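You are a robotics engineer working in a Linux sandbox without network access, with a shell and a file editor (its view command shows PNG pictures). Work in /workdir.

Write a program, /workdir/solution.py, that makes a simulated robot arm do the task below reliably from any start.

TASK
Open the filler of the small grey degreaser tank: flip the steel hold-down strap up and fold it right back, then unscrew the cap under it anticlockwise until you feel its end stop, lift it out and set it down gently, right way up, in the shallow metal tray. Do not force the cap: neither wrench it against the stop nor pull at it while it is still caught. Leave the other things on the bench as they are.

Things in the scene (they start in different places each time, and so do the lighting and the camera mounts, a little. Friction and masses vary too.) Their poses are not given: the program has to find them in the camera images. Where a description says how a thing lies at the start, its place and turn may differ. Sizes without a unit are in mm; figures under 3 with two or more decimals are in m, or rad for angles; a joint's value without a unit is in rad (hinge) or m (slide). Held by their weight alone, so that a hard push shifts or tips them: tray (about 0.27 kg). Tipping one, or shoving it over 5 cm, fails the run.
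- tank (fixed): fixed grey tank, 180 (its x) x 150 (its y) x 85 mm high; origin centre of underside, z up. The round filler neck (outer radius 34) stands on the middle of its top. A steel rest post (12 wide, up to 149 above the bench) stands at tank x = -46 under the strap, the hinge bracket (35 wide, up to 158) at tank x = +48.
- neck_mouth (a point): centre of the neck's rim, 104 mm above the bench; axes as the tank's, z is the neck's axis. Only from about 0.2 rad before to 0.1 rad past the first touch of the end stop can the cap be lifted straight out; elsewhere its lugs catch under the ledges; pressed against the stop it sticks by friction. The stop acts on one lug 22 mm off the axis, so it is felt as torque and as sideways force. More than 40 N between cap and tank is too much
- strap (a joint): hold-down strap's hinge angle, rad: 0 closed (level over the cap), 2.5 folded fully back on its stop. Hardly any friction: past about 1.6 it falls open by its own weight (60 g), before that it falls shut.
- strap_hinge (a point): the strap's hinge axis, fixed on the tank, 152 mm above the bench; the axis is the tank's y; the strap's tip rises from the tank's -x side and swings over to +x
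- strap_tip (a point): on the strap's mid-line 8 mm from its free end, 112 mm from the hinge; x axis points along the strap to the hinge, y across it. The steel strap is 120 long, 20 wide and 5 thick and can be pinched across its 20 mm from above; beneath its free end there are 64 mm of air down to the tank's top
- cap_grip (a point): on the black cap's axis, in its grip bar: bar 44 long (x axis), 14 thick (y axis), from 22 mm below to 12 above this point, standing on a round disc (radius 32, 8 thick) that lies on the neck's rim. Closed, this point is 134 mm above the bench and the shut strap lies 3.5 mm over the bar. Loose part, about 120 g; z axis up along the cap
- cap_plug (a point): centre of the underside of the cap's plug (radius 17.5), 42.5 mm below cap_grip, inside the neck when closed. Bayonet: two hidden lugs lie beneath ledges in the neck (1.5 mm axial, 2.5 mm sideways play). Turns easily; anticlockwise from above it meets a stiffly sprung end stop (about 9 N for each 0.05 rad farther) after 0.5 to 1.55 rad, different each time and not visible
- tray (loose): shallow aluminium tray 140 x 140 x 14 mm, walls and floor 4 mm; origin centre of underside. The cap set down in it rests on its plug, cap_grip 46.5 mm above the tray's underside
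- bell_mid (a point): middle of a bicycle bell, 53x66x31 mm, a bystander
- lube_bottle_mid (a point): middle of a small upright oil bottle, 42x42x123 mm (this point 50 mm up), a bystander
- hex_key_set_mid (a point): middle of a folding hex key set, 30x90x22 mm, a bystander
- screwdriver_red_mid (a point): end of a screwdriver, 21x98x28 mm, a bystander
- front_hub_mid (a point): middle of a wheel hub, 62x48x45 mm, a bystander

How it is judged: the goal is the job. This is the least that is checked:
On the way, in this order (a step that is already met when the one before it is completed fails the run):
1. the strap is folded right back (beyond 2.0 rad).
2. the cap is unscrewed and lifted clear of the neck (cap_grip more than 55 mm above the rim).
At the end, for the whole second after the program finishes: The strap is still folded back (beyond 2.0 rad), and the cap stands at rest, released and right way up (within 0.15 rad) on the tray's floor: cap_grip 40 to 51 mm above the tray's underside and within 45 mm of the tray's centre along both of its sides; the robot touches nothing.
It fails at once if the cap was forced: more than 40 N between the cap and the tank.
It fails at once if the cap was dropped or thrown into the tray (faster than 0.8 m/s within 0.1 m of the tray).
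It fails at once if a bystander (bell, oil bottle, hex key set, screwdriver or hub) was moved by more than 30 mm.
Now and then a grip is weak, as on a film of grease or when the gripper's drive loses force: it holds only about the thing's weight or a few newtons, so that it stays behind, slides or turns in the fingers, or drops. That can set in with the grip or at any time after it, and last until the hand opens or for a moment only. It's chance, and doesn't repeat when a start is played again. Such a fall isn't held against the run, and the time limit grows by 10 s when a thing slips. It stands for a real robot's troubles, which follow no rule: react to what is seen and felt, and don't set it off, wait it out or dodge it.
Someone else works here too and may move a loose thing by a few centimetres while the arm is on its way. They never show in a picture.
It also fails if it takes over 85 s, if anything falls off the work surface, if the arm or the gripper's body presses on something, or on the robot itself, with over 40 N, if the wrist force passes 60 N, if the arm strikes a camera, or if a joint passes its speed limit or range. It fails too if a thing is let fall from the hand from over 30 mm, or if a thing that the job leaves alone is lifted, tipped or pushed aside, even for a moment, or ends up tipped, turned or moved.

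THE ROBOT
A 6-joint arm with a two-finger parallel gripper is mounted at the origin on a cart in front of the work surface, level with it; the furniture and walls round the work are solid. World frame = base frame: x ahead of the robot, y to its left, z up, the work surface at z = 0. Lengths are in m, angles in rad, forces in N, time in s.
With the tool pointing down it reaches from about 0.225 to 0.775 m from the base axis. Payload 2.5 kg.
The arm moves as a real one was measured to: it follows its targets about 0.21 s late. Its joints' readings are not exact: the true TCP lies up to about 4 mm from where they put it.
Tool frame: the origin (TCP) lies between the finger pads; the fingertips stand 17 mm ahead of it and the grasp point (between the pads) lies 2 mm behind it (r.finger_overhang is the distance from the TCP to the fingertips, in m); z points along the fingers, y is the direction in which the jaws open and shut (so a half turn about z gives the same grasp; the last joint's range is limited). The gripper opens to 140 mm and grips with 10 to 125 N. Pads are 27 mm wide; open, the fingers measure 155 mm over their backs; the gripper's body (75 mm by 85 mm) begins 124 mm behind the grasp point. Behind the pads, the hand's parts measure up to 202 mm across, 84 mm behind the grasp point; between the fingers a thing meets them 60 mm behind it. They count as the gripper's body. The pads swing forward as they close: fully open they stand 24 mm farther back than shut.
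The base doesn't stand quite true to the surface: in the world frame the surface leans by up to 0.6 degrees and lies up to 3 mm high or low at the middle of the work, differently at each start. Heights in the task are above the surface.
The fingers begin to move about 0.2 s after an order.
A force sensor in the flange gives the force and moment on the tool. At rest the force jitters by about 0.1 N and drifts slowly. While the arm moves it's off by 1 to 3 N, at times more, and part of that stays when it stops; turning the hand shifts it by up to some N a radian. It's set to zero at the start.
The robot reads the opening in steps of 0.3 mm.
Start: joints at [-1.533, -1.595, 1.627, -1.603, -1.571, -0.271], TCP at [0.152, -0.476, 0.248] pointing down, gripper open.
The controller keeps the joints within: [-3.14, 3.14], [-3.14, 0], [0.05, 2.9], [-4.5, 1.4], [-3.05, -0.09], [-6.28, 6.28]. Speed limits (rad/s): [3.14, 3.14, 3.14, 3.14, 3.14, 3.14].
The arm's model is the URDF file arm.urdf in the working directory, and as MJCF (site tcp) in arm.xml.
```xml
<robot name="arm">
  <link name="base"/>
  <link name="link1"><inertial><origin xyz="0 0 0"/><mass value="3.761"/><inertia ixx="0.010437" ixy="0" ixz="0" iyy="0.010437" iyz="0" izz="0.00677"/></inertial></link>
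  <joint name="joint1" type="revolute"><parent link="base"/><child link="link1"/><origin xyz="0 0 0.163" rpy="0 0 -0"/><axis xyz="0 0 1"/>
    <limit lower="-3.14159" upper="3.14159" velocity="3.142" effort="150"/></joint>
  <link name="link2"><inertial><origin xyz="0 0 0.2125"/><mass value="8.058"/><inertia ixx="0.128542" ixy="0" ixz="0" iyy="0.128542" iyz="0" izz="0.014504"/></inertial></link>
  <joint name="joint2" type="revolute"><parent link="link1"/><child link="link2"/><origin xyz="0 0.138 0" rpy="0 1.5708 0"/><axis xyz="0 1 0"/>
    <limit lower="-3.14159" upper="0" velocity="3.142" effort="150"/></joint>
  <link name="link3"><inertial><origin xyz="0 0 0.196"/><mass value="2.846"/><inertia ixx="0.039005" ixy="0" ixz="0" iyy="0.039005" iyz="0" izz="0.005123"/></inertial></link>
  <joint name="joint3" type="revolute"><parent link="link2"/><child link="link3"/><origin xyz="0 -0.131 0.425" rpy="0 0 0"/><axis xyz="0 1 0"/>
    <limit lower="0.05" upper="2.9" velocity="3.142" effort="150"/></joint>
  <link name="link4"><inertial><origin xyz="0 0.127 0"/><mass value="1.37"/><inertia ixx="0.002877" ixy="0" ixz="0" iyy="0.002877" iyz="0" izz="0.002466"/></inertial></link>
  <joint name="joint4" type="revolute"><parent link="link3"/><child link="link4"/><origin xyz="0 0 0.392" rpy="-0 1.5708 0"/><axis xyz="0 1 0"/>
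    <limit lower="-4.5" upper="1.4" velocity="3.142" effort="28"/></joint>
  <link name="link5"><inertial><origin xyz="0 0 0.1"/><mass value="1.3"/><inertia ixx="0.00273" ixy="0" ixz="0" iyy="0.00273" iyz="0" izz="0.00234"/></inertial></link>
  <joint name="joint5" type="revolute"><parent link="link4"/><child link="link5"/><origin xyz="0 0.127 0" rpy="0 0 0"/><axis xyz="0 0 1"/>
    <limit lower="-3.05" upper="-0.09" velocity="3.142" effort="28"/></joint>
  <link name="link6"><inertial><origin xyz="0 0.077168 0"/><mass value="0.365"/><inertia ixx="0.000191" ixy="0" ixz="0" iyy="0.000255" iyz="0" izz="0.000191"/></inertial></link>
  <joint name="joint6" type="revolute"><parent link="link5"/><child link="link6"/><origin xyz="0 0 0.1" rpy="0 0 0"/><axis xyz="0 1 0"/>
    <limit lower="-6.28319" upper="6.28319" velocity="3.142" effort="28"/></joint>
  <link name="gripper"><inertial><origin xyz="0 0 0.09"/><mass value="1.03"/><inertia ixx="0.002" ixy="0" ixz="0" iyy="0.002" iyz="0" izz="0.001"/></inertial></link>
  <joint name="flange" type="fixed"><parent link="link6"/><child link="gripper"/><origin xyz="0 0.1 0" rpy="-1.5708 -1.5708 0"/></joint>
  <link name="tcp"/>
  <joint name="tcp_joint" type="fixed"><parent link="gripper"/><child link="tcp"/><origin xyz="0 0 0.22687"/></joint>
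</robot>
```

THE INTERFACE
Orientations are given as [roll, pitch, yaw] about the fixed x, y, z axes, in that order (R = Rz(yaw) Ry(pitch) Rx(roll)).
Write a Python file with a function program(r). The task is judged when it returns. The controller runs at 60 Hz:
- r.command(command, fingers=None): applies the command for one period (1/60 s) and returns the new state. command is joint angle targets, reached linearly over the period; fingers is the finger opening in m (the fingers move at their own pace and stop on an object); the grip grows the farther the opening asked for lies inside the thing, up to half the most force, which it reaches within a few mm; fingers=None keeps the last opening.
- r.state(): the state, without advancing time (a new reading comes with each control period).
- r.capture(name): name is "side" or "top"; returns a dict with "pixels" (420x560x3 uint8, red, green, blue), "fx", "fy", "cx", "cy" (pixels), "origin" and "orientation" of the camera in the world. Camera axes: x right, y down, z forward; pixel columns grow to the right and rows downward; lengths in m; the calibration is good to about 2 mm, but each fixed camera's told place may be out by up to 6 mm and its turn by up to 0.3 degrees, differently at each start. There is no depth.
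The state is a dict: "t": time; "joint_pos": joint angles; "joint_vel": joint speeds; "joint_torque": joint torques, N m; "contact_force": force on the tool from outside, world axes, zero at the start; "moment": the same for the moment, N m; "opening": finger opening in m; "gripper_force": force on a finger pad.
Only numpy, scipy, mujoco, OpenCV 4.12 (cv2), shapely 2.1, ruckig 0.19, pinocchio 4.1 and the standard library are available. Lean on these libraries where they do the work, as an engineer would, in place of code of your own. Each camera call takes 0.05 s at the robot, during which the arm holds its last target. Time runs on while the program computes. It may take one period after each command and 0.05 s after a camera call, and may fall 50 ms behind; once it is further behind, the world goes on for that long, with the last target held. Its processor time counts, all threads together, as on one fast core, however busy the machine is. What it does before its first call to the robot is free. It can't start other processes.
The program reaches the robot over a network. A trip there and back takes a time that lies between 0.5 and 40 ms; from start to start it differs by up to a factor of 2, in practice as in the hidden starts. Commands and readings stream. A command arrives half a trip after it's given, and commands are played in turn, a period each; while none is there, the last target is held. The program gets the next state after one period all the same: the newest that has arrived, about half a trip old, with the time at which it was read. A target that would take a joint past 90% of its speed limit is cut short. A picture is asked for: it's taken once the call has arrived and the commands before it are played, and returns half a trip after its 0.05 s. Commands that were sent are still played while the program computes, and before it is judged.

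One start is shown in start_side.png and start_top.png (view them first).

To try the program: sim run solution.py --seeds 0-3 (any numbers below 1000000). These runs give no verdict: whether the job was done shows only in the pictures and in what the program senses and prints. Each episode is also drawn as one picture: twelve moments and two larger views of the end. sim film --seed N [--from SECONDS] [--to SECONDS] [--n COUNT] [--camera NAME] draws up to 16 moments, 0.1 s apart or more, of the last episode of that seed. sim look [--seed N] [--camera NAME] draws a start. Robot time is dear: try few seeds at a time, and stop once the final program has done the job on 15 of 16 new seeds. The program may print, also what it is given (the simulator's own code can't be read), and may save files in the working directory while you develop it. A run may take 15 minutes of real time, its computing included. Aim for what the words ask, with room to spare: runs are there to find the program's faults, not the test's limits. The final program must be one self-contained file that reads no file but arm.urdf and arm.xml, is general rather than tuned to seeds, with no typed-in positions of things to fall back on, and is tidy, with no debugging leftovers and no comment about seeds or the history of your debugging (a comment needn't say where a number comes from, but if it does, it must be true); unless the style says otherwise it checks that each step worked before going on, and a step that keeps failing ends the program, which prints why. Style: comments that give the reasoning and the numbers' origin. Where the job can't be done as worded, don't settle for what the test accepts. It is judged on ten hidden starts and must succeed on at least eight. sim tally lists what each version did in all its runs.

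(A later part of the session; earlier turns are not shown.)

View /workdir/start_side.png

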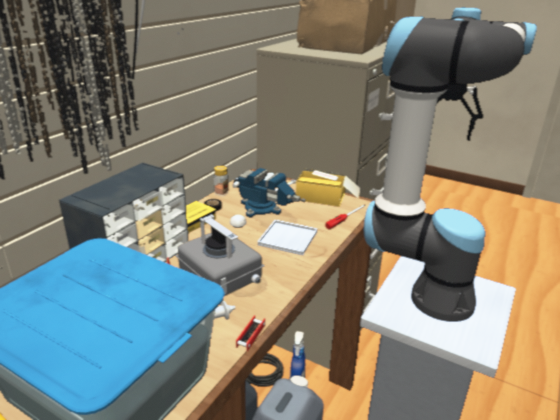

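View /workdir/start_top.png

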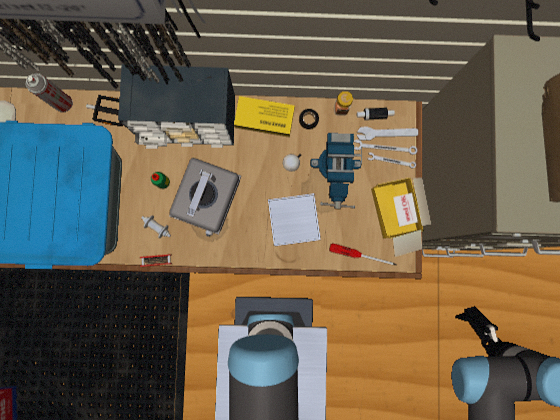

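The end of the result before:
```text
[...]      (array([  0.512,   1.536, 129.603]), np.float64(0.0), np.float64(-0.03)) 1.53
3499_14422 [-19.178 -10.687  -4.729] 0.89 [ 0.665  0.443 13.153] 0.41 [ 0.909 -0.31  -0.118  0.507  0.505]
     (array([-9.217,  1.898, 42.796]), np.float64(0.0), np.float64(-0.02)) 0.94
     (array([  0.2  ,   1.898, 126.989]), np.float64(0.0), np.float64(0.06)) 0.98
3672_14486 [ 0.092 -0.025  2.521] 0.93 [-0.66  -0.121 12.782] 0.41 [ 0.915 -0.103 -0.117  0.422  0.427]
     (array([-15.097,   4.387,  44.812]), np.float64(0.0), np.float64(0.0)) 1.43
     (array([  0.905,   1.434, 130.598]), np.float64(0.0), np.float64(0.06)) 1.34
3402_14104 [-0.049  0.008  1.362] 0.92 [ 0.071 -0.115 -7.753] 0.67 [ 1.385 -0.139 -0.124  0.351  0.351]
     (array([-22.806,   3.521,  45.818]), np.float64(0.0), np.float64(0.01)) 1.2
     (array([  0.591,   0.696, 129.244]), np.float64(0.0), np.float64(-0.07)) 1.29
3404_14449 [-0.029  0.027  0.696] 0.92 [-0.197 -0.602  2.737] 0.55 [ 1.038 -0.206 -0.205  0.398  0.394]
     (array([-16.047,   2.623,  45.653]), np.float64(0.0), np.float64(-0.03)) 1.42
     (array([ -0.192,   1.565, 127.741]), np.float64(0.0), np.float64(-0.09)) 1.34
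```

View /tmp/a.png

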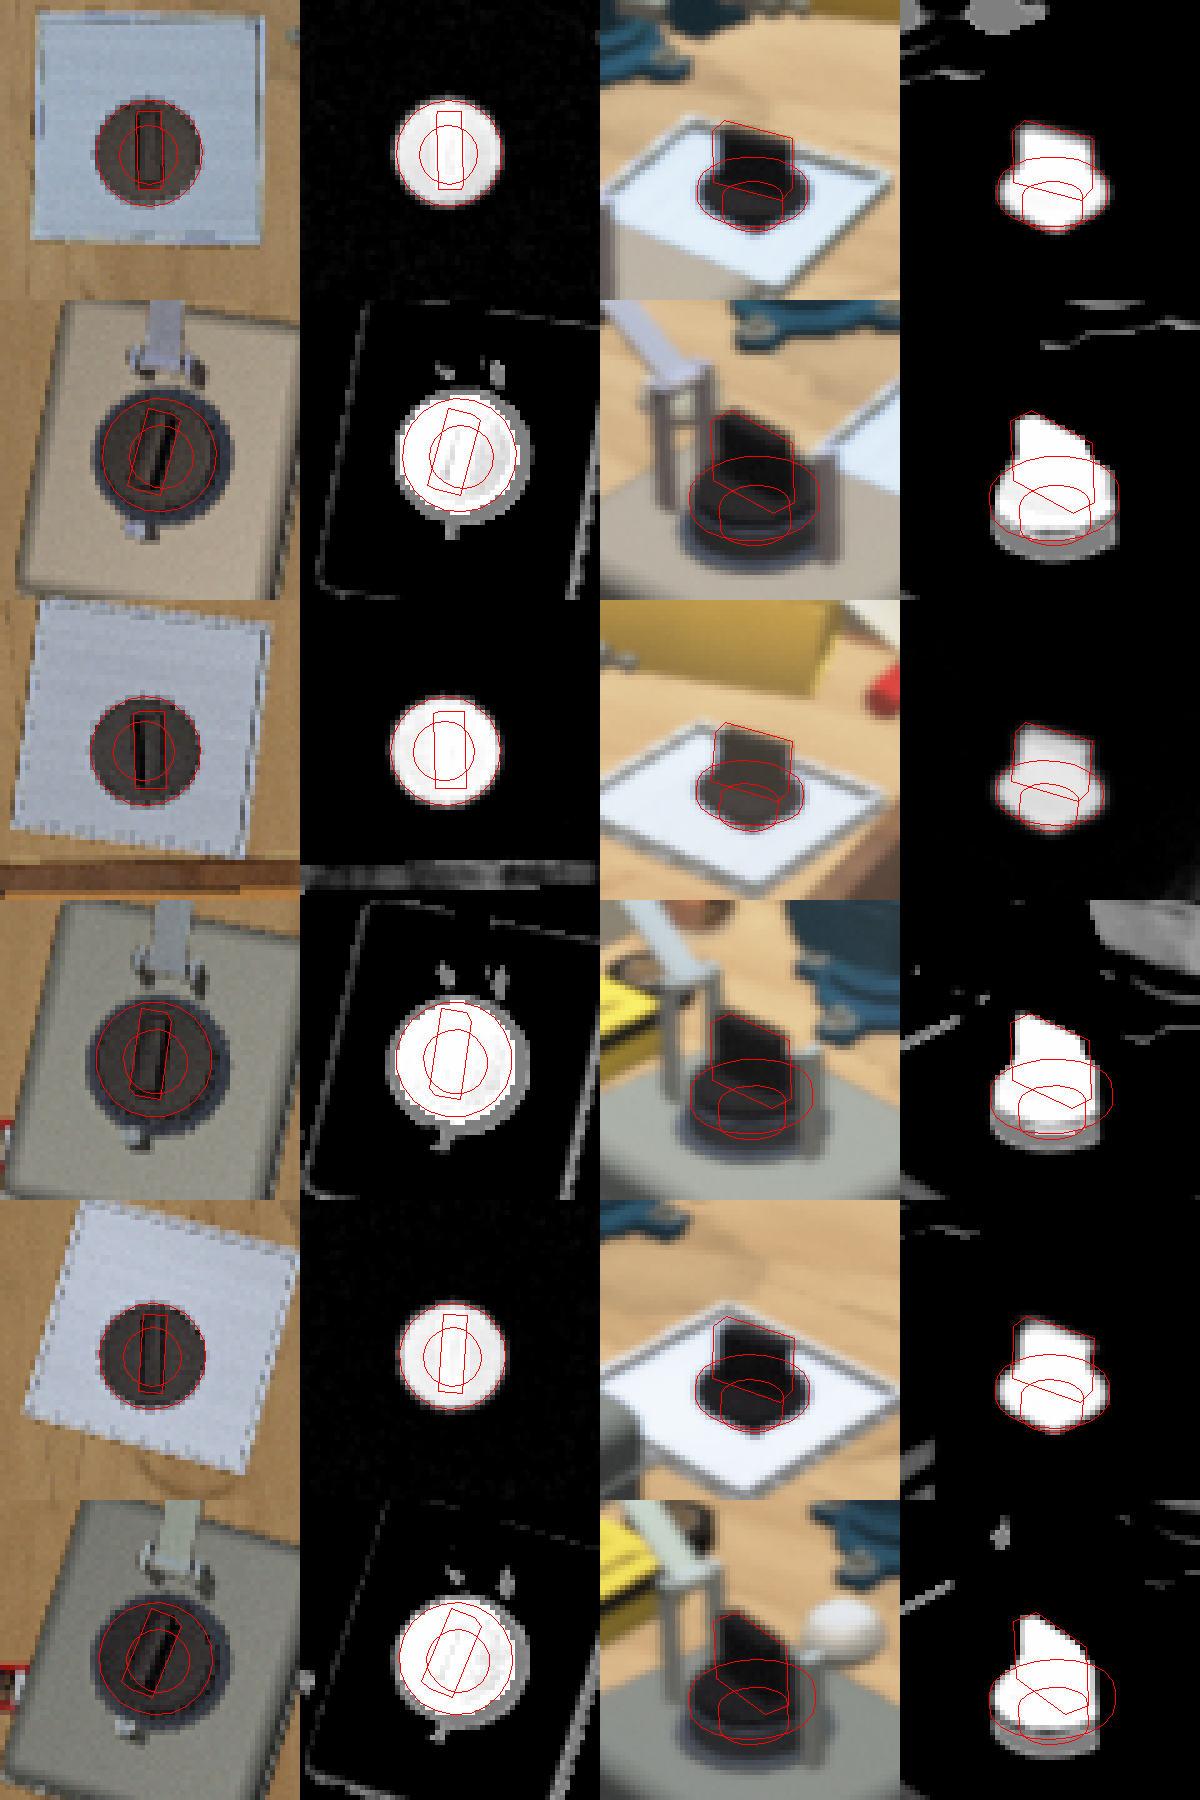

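```bash
cd /workdir; cat solution.py dev/rec.py > dev/x.py; time sim run dev/x.py --seeds 16,18,20,21
```

```text
seed 16: ran (39.67 s, 1.02 s of it while the program computed)
  peaks (forces smoothed over 0.04 s; joint_speed as a share of its limit): {'wrist_N': 9.25, 'joint_speed': 0.41}; upsets: ['tray was moved 20 mm at 1.7 s']
  printed:
    Done: the strap is folded back and the cap stands in the tray.
    log /workdir/dev/logs/3432_14478.pkl
seed 18: ran (40.38 s, 1.0 s of it while the program computed)
  peaks (forces smoothed over 0.04 s; joint_speed as a share of its limit): {'wrist_N': 10.81, 'joint_speed': 0.45}; upsets: ['tray was moved 35 mm at 29.3 s']
  printed:
    Done: the strap is folded back and the cap stands in the tray.
    log /workdir/dev/logs/3273_14393.pkl
seed 20: ran (41.57 s, 1.35 s of it while the program computed)
  peaks (forces smoothed over 0.04 s; joint_speed as a share of its limit): {'wrist_N': 13.0, 'joint_speed': 0.5}; upsets: ['tray was moved 26 mm at 2.1 s']
  printed:
    Done: the strap is folded back and the cap stands in the tray.
    log /workdir/dev/logs/3662_14399.pkl
seed 21: ran (39.96 s, 1.05 s of it while the program computed)
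  peaks (forces smoothed over 0.04 s; joint_speed as a share of its limit): {'wrist_N': 9.2, 'joint_speed': 0.45}
  printed:
    Done: the strap is folded back and the cap stands in the tray.
    log /workdir/dev/logs/3813_14520.pkl
seed 16 drawn, picture: /workdir/pics/film_39_16.png
seed 18 drawn, picture: /workdir/pics/film_39_18.png
seed 20 drawn, picture: /workdir/pics/film_39_20.png
seed 21 drawn, picture: /workdir/pics/film_39_21.png
4 run

real	1m10.658s
user	0m0.053s
sys	0m0.008s
```

View /workdir/pics/film_39_18.png

```bash
cd /workdir/dev; python pl.py logs/3273_14393.pkl 0 40; cat > last.py <<'E'
import sys,pickle,cv2,numpy as np
rows=[]
for f in sys.argv[1:]:
    sh=pickle.load(open(f,'rb'))[1]
    T=[s[2]['pixels'][...,::-1] for s in sh if s[0]=='top'][-1];S=[s[2]['pixels'][...,::-1] for s in sh if s[0]=='side'][-1]
    rows.append(cv2.resize(np.hstack([T[135:295,175:375],S[135:295,175:375]]),None,fx=2,fy=2,interpolation=cv2.INTER_CUBIC))
if len(rows)%2: rows.append(rows[0]*0)
cv2.imwrite('/tmp/a.png',np.vstack([np.hstack(rows[i:i+2]) for i in range(0,len(rows),2)]))
E
python last.py logs/{3432_14478,3273_14393,3662_14399,3813_14520}.pkl
```

View /tmp/a.png

View /tmp/p.png

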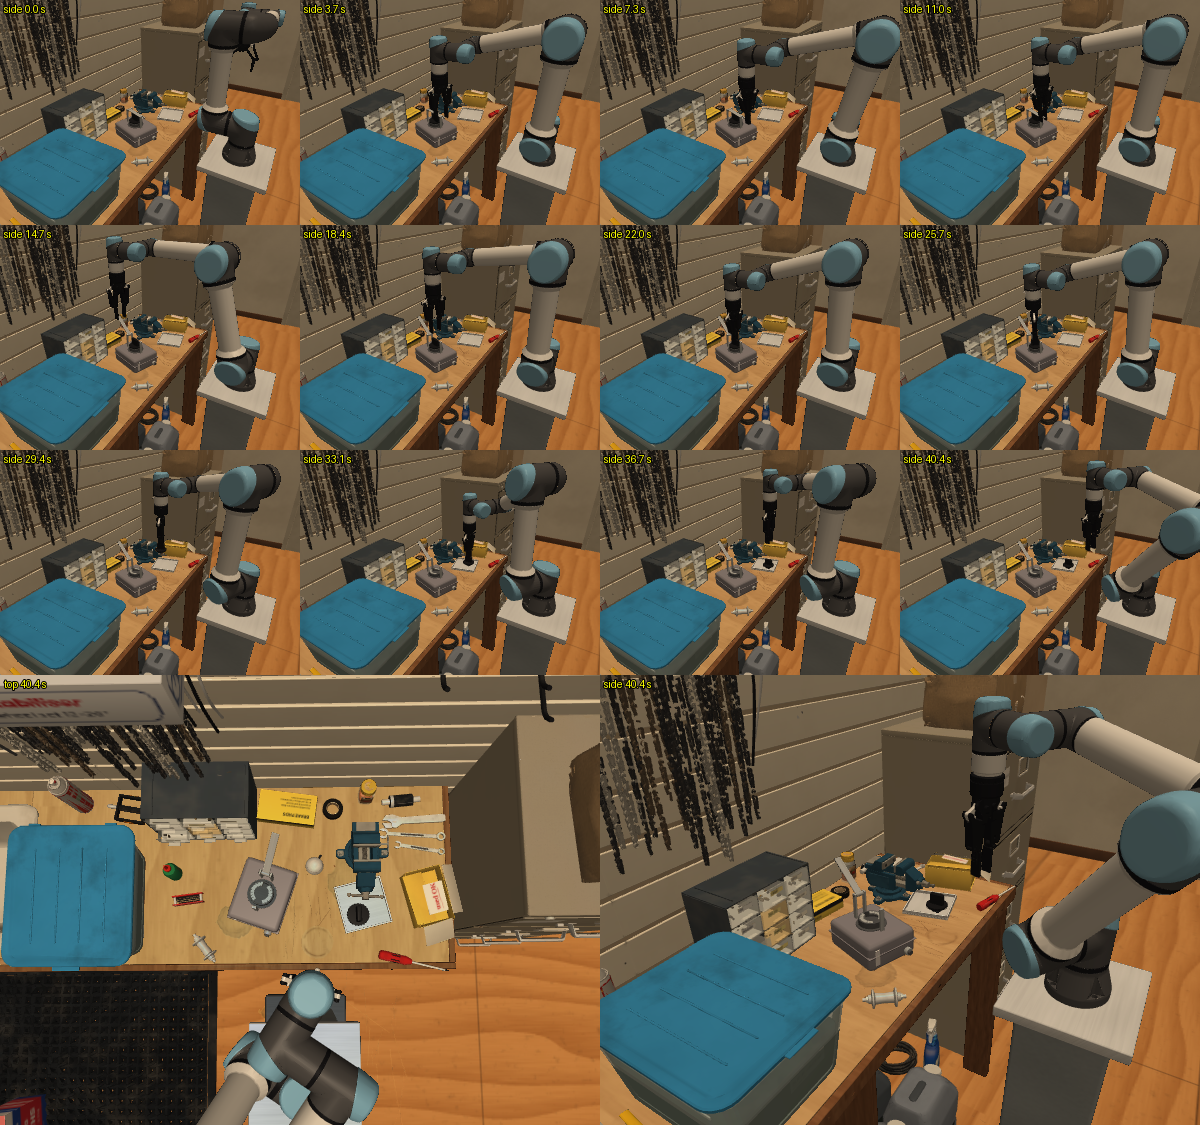

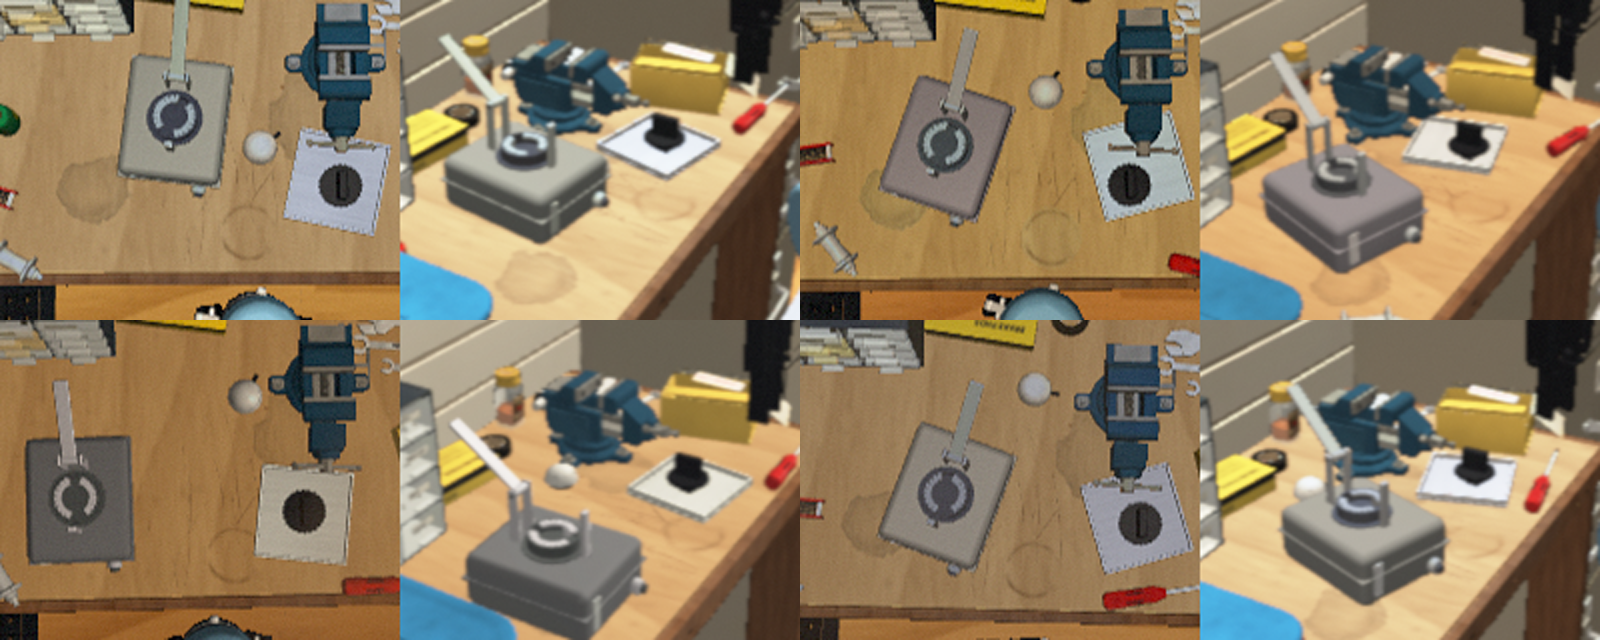

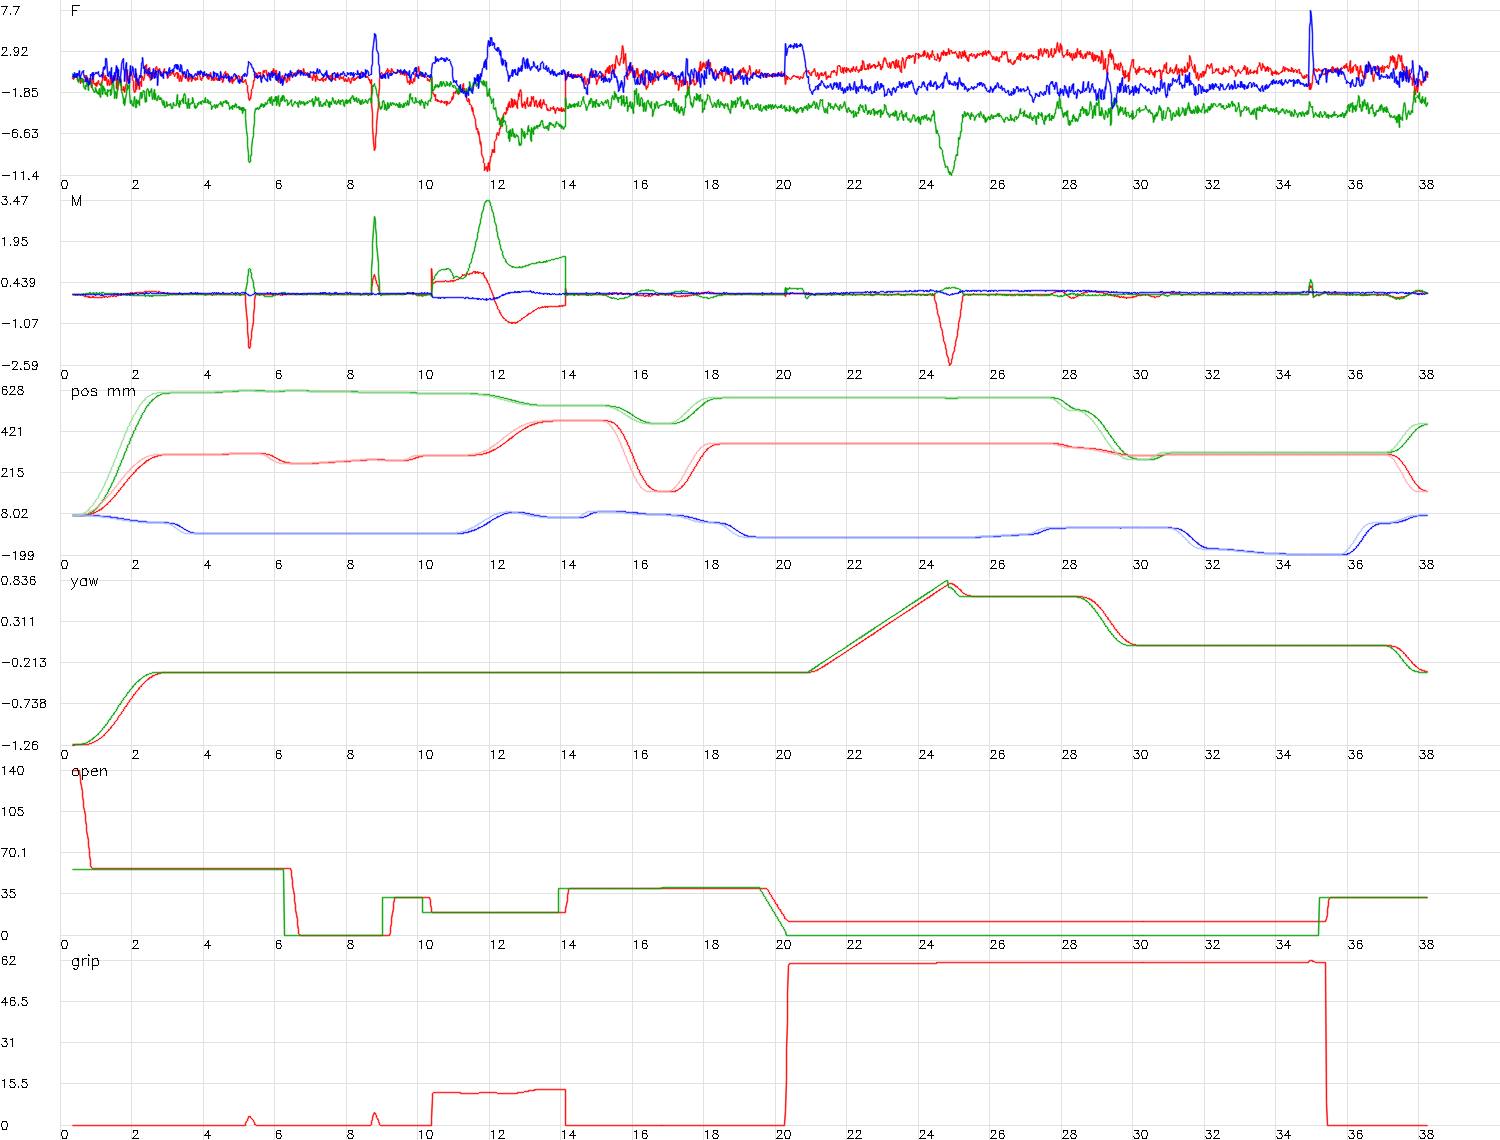

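```bash
cd /workdir; cat > dev/inj.py <<'E'

_step=Arm.step
_S={'n':0,'until':None,'done':False,'job':None}
_init=Job.__init__
def _ji(self,r): _init(self,r); _S['job']=self
Job.__init__=_ji
def _trig(arm):
    j=_S['job']
    if j.tank is None: return False
    l=to_local(j.tank,arm.measured().p)
    kind,val=FAULT
    if kind=='strap': return abs(arm.fingers-.019)<1e-6 and l[2]>val
    if not arm.holding: return False
    if kind=='turn': return j.bar_angle(arm.R)>val
    if kind=='lift': return l[2]>.139+val
    if kind=='side': return abs(l[1])>val
    if kind=='tray': return np.linalg.norm(arm.p[:2]-j.tray[:2])<.03 and l[2]<val
def _st(self,p=None,R=None):
    if not _S['done'] and _trig(self):
        _S['done']=True;_S['n']=HOLD;print('inject',self.states[-1]['t'])
    if _S['n']>0:
        _S['n']-=1;f=self.fingers;self.fingers=max(f,WIDE)
        try:_step(self,p,R)
        finally:self.fingers=f
    else:_step(self,p,R)
Arm.step=_st
_fc=find_cap
def find_cap(views,refs,tank,tray):
    c=_fc(views,refs,tank,tray)
    if c is not None: print('t',_S['job'].arm.states[-1]['t'],'cap tank',(to_local(tank,c.p)*1e3).round(),'tray',(to_local(tray,c.p)*1e3).round(),'tilt',round(tilt(c.R),2),'head',round(heading(c.R[:,2]),2),'bar',round(heading(c.R[:,0]),2))
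    return c
E
cat > dev/f.sh <<'E'
#!/bin/bash
# seed kind val hold wide
cd /workdir; f=dev/x_$1.py
(cat solution.py; echo "FAULT=('$2',$3);HOLD=$4;WIDE=$5"; cat dev/inj.py dev/rec.py) > $f
echo "== $*"; sim run $f --seeds $1
E
chmod +x dev/f.sh
dev/f.sh 30 strap 0.22 40 0.03 > /tmp/o1 & dev/f.sh 31 lift 0.003 110 0.02 > /tmp/o2 & dev/f.sh 32 side 0.05 15 0.02 > /tmp/o3 & dev/f.sh 33 turn 0.3 20 0.016 > /tmp/o4 & wait; cat /tmp/o[1-4]
```

```text
== 30 strap 0.22 40 0.03
seed 30: ran (50.31 s, 1.39 s of it while the program computed)
  peaks (forces smoothed over 0.04 s; joint_speed as a share of its limit): {'wrist_N': 11.66, 'joint_speed': 0.52}
  printed:
    inject 14.0083
    Trying again: the strap is not folded back.
    t 48.1417 cap tank [ -32. -260.   46.] tray [ 4.  4. 46.] tilt 0.0 head 0.0 bar -3.09
    Done: the strap is folded back and the cap stands in the tray.
    log /workdir/dev/logs/3244_14343.pkl
seed 30 drawn, picture: /workdir/pics/film_42_30.png
1 run
== 31 lift 0.003 110 0.02
seed 31: ran (61.63 s, 3.11 s of it while the program computed)
  peaks (forces smoothed over 0.04 s; joint_speed as a share of its limit): {'wrist_N': 13.69, 'joint_speed': 0.45}; upsets: ['tray was moved 18 mm at 1.9 s']
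  printed:
    inject 26.25
    Trying again: the cap slipped out of the fingers.
    t 30.9667 cap tank [ -1.  -0. 130.] tray [ 63. 170. 130.] tilt 0.0 head 0.0 bar -1.91
    Trying again: the grip on the cap gave way while turning.
    t 38.6167 cap tank [ -0.   1. 130.] tray [ 64. 171. 130.] tilt 0.0 head 0.0 bar -2.07
    Trying again: the cap is still caught.
    t 59.2583 cap tank [ -41. -177.   44.] tray [ 3. -1. 44.] tilt 0.0 head 0.0 bar 3.12
    Done: the strap is folded back and the cap stands in the tray.
    log /workdir/dev/logs/3245_14383.pkl
seed 31 drawn, picture: /workdir/pics/film_41_31.png
1 run
== 32 side 0.05 15 0.02
seed 32: ran (55.03 s, 1.93 s of it while the program computed)
  peaks (forces smoothed over 0.04 s; joint_speed as a share of its limit): {'wrist_N': 9.38, 'joint_speed': 0.54}
  printed:
    inject 28.5833
    Trying again: the cap slipped out of the fingers.
    t 31.3167 cap tank [  36. -190.   15.] tray [-5.  5. 15.] tilt 2.23 head -0.32 bar 1.21
    t 52.6 cap tank [  26. -218.   45.] tray [-22. -20.  45.] tilt 0.0 head 0.0 bar -0.85
    Done: the strap is folded back and the cap stands in the tray.
    log /workdir/dev/logs/3555_14385.pkl
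seed 32 drawn, picture: /workdir/pics/film_43_32.png
1 run
== 33 turn 0.3 20 0.016
seed 33: ran (48.37 s, 2.08 s of it while the program computed)
  peaks (forces smoothed over 0.04 s; joint_speed as a share of its limit): {'wrist_N': 9.22, 'joint_speed': 0.44}; upsets: ['tray was moved 18 mm at 38.1 s']
  printed:
    inject 23.075
    Trying again: the grip on the cap gave way while turning.
    t 26.1417 cap tank [  0.   1. 128.] tray [  8. 268. 128.] tilt 0.0 head 0.0 bar 0.12
    t 46.1667 cap tank [ -24. -264.   45.] tray [-23.  -6.  45.] tilt 0.0 head 0.0 bar -3.13
    Done: the strap is folded back and the cap stands in the tray.
    log /workdir/dev/logs/3789_14387.pkl
seed 33 drawn, picture: /workdir/pics/film_40_33.png
1 run
```

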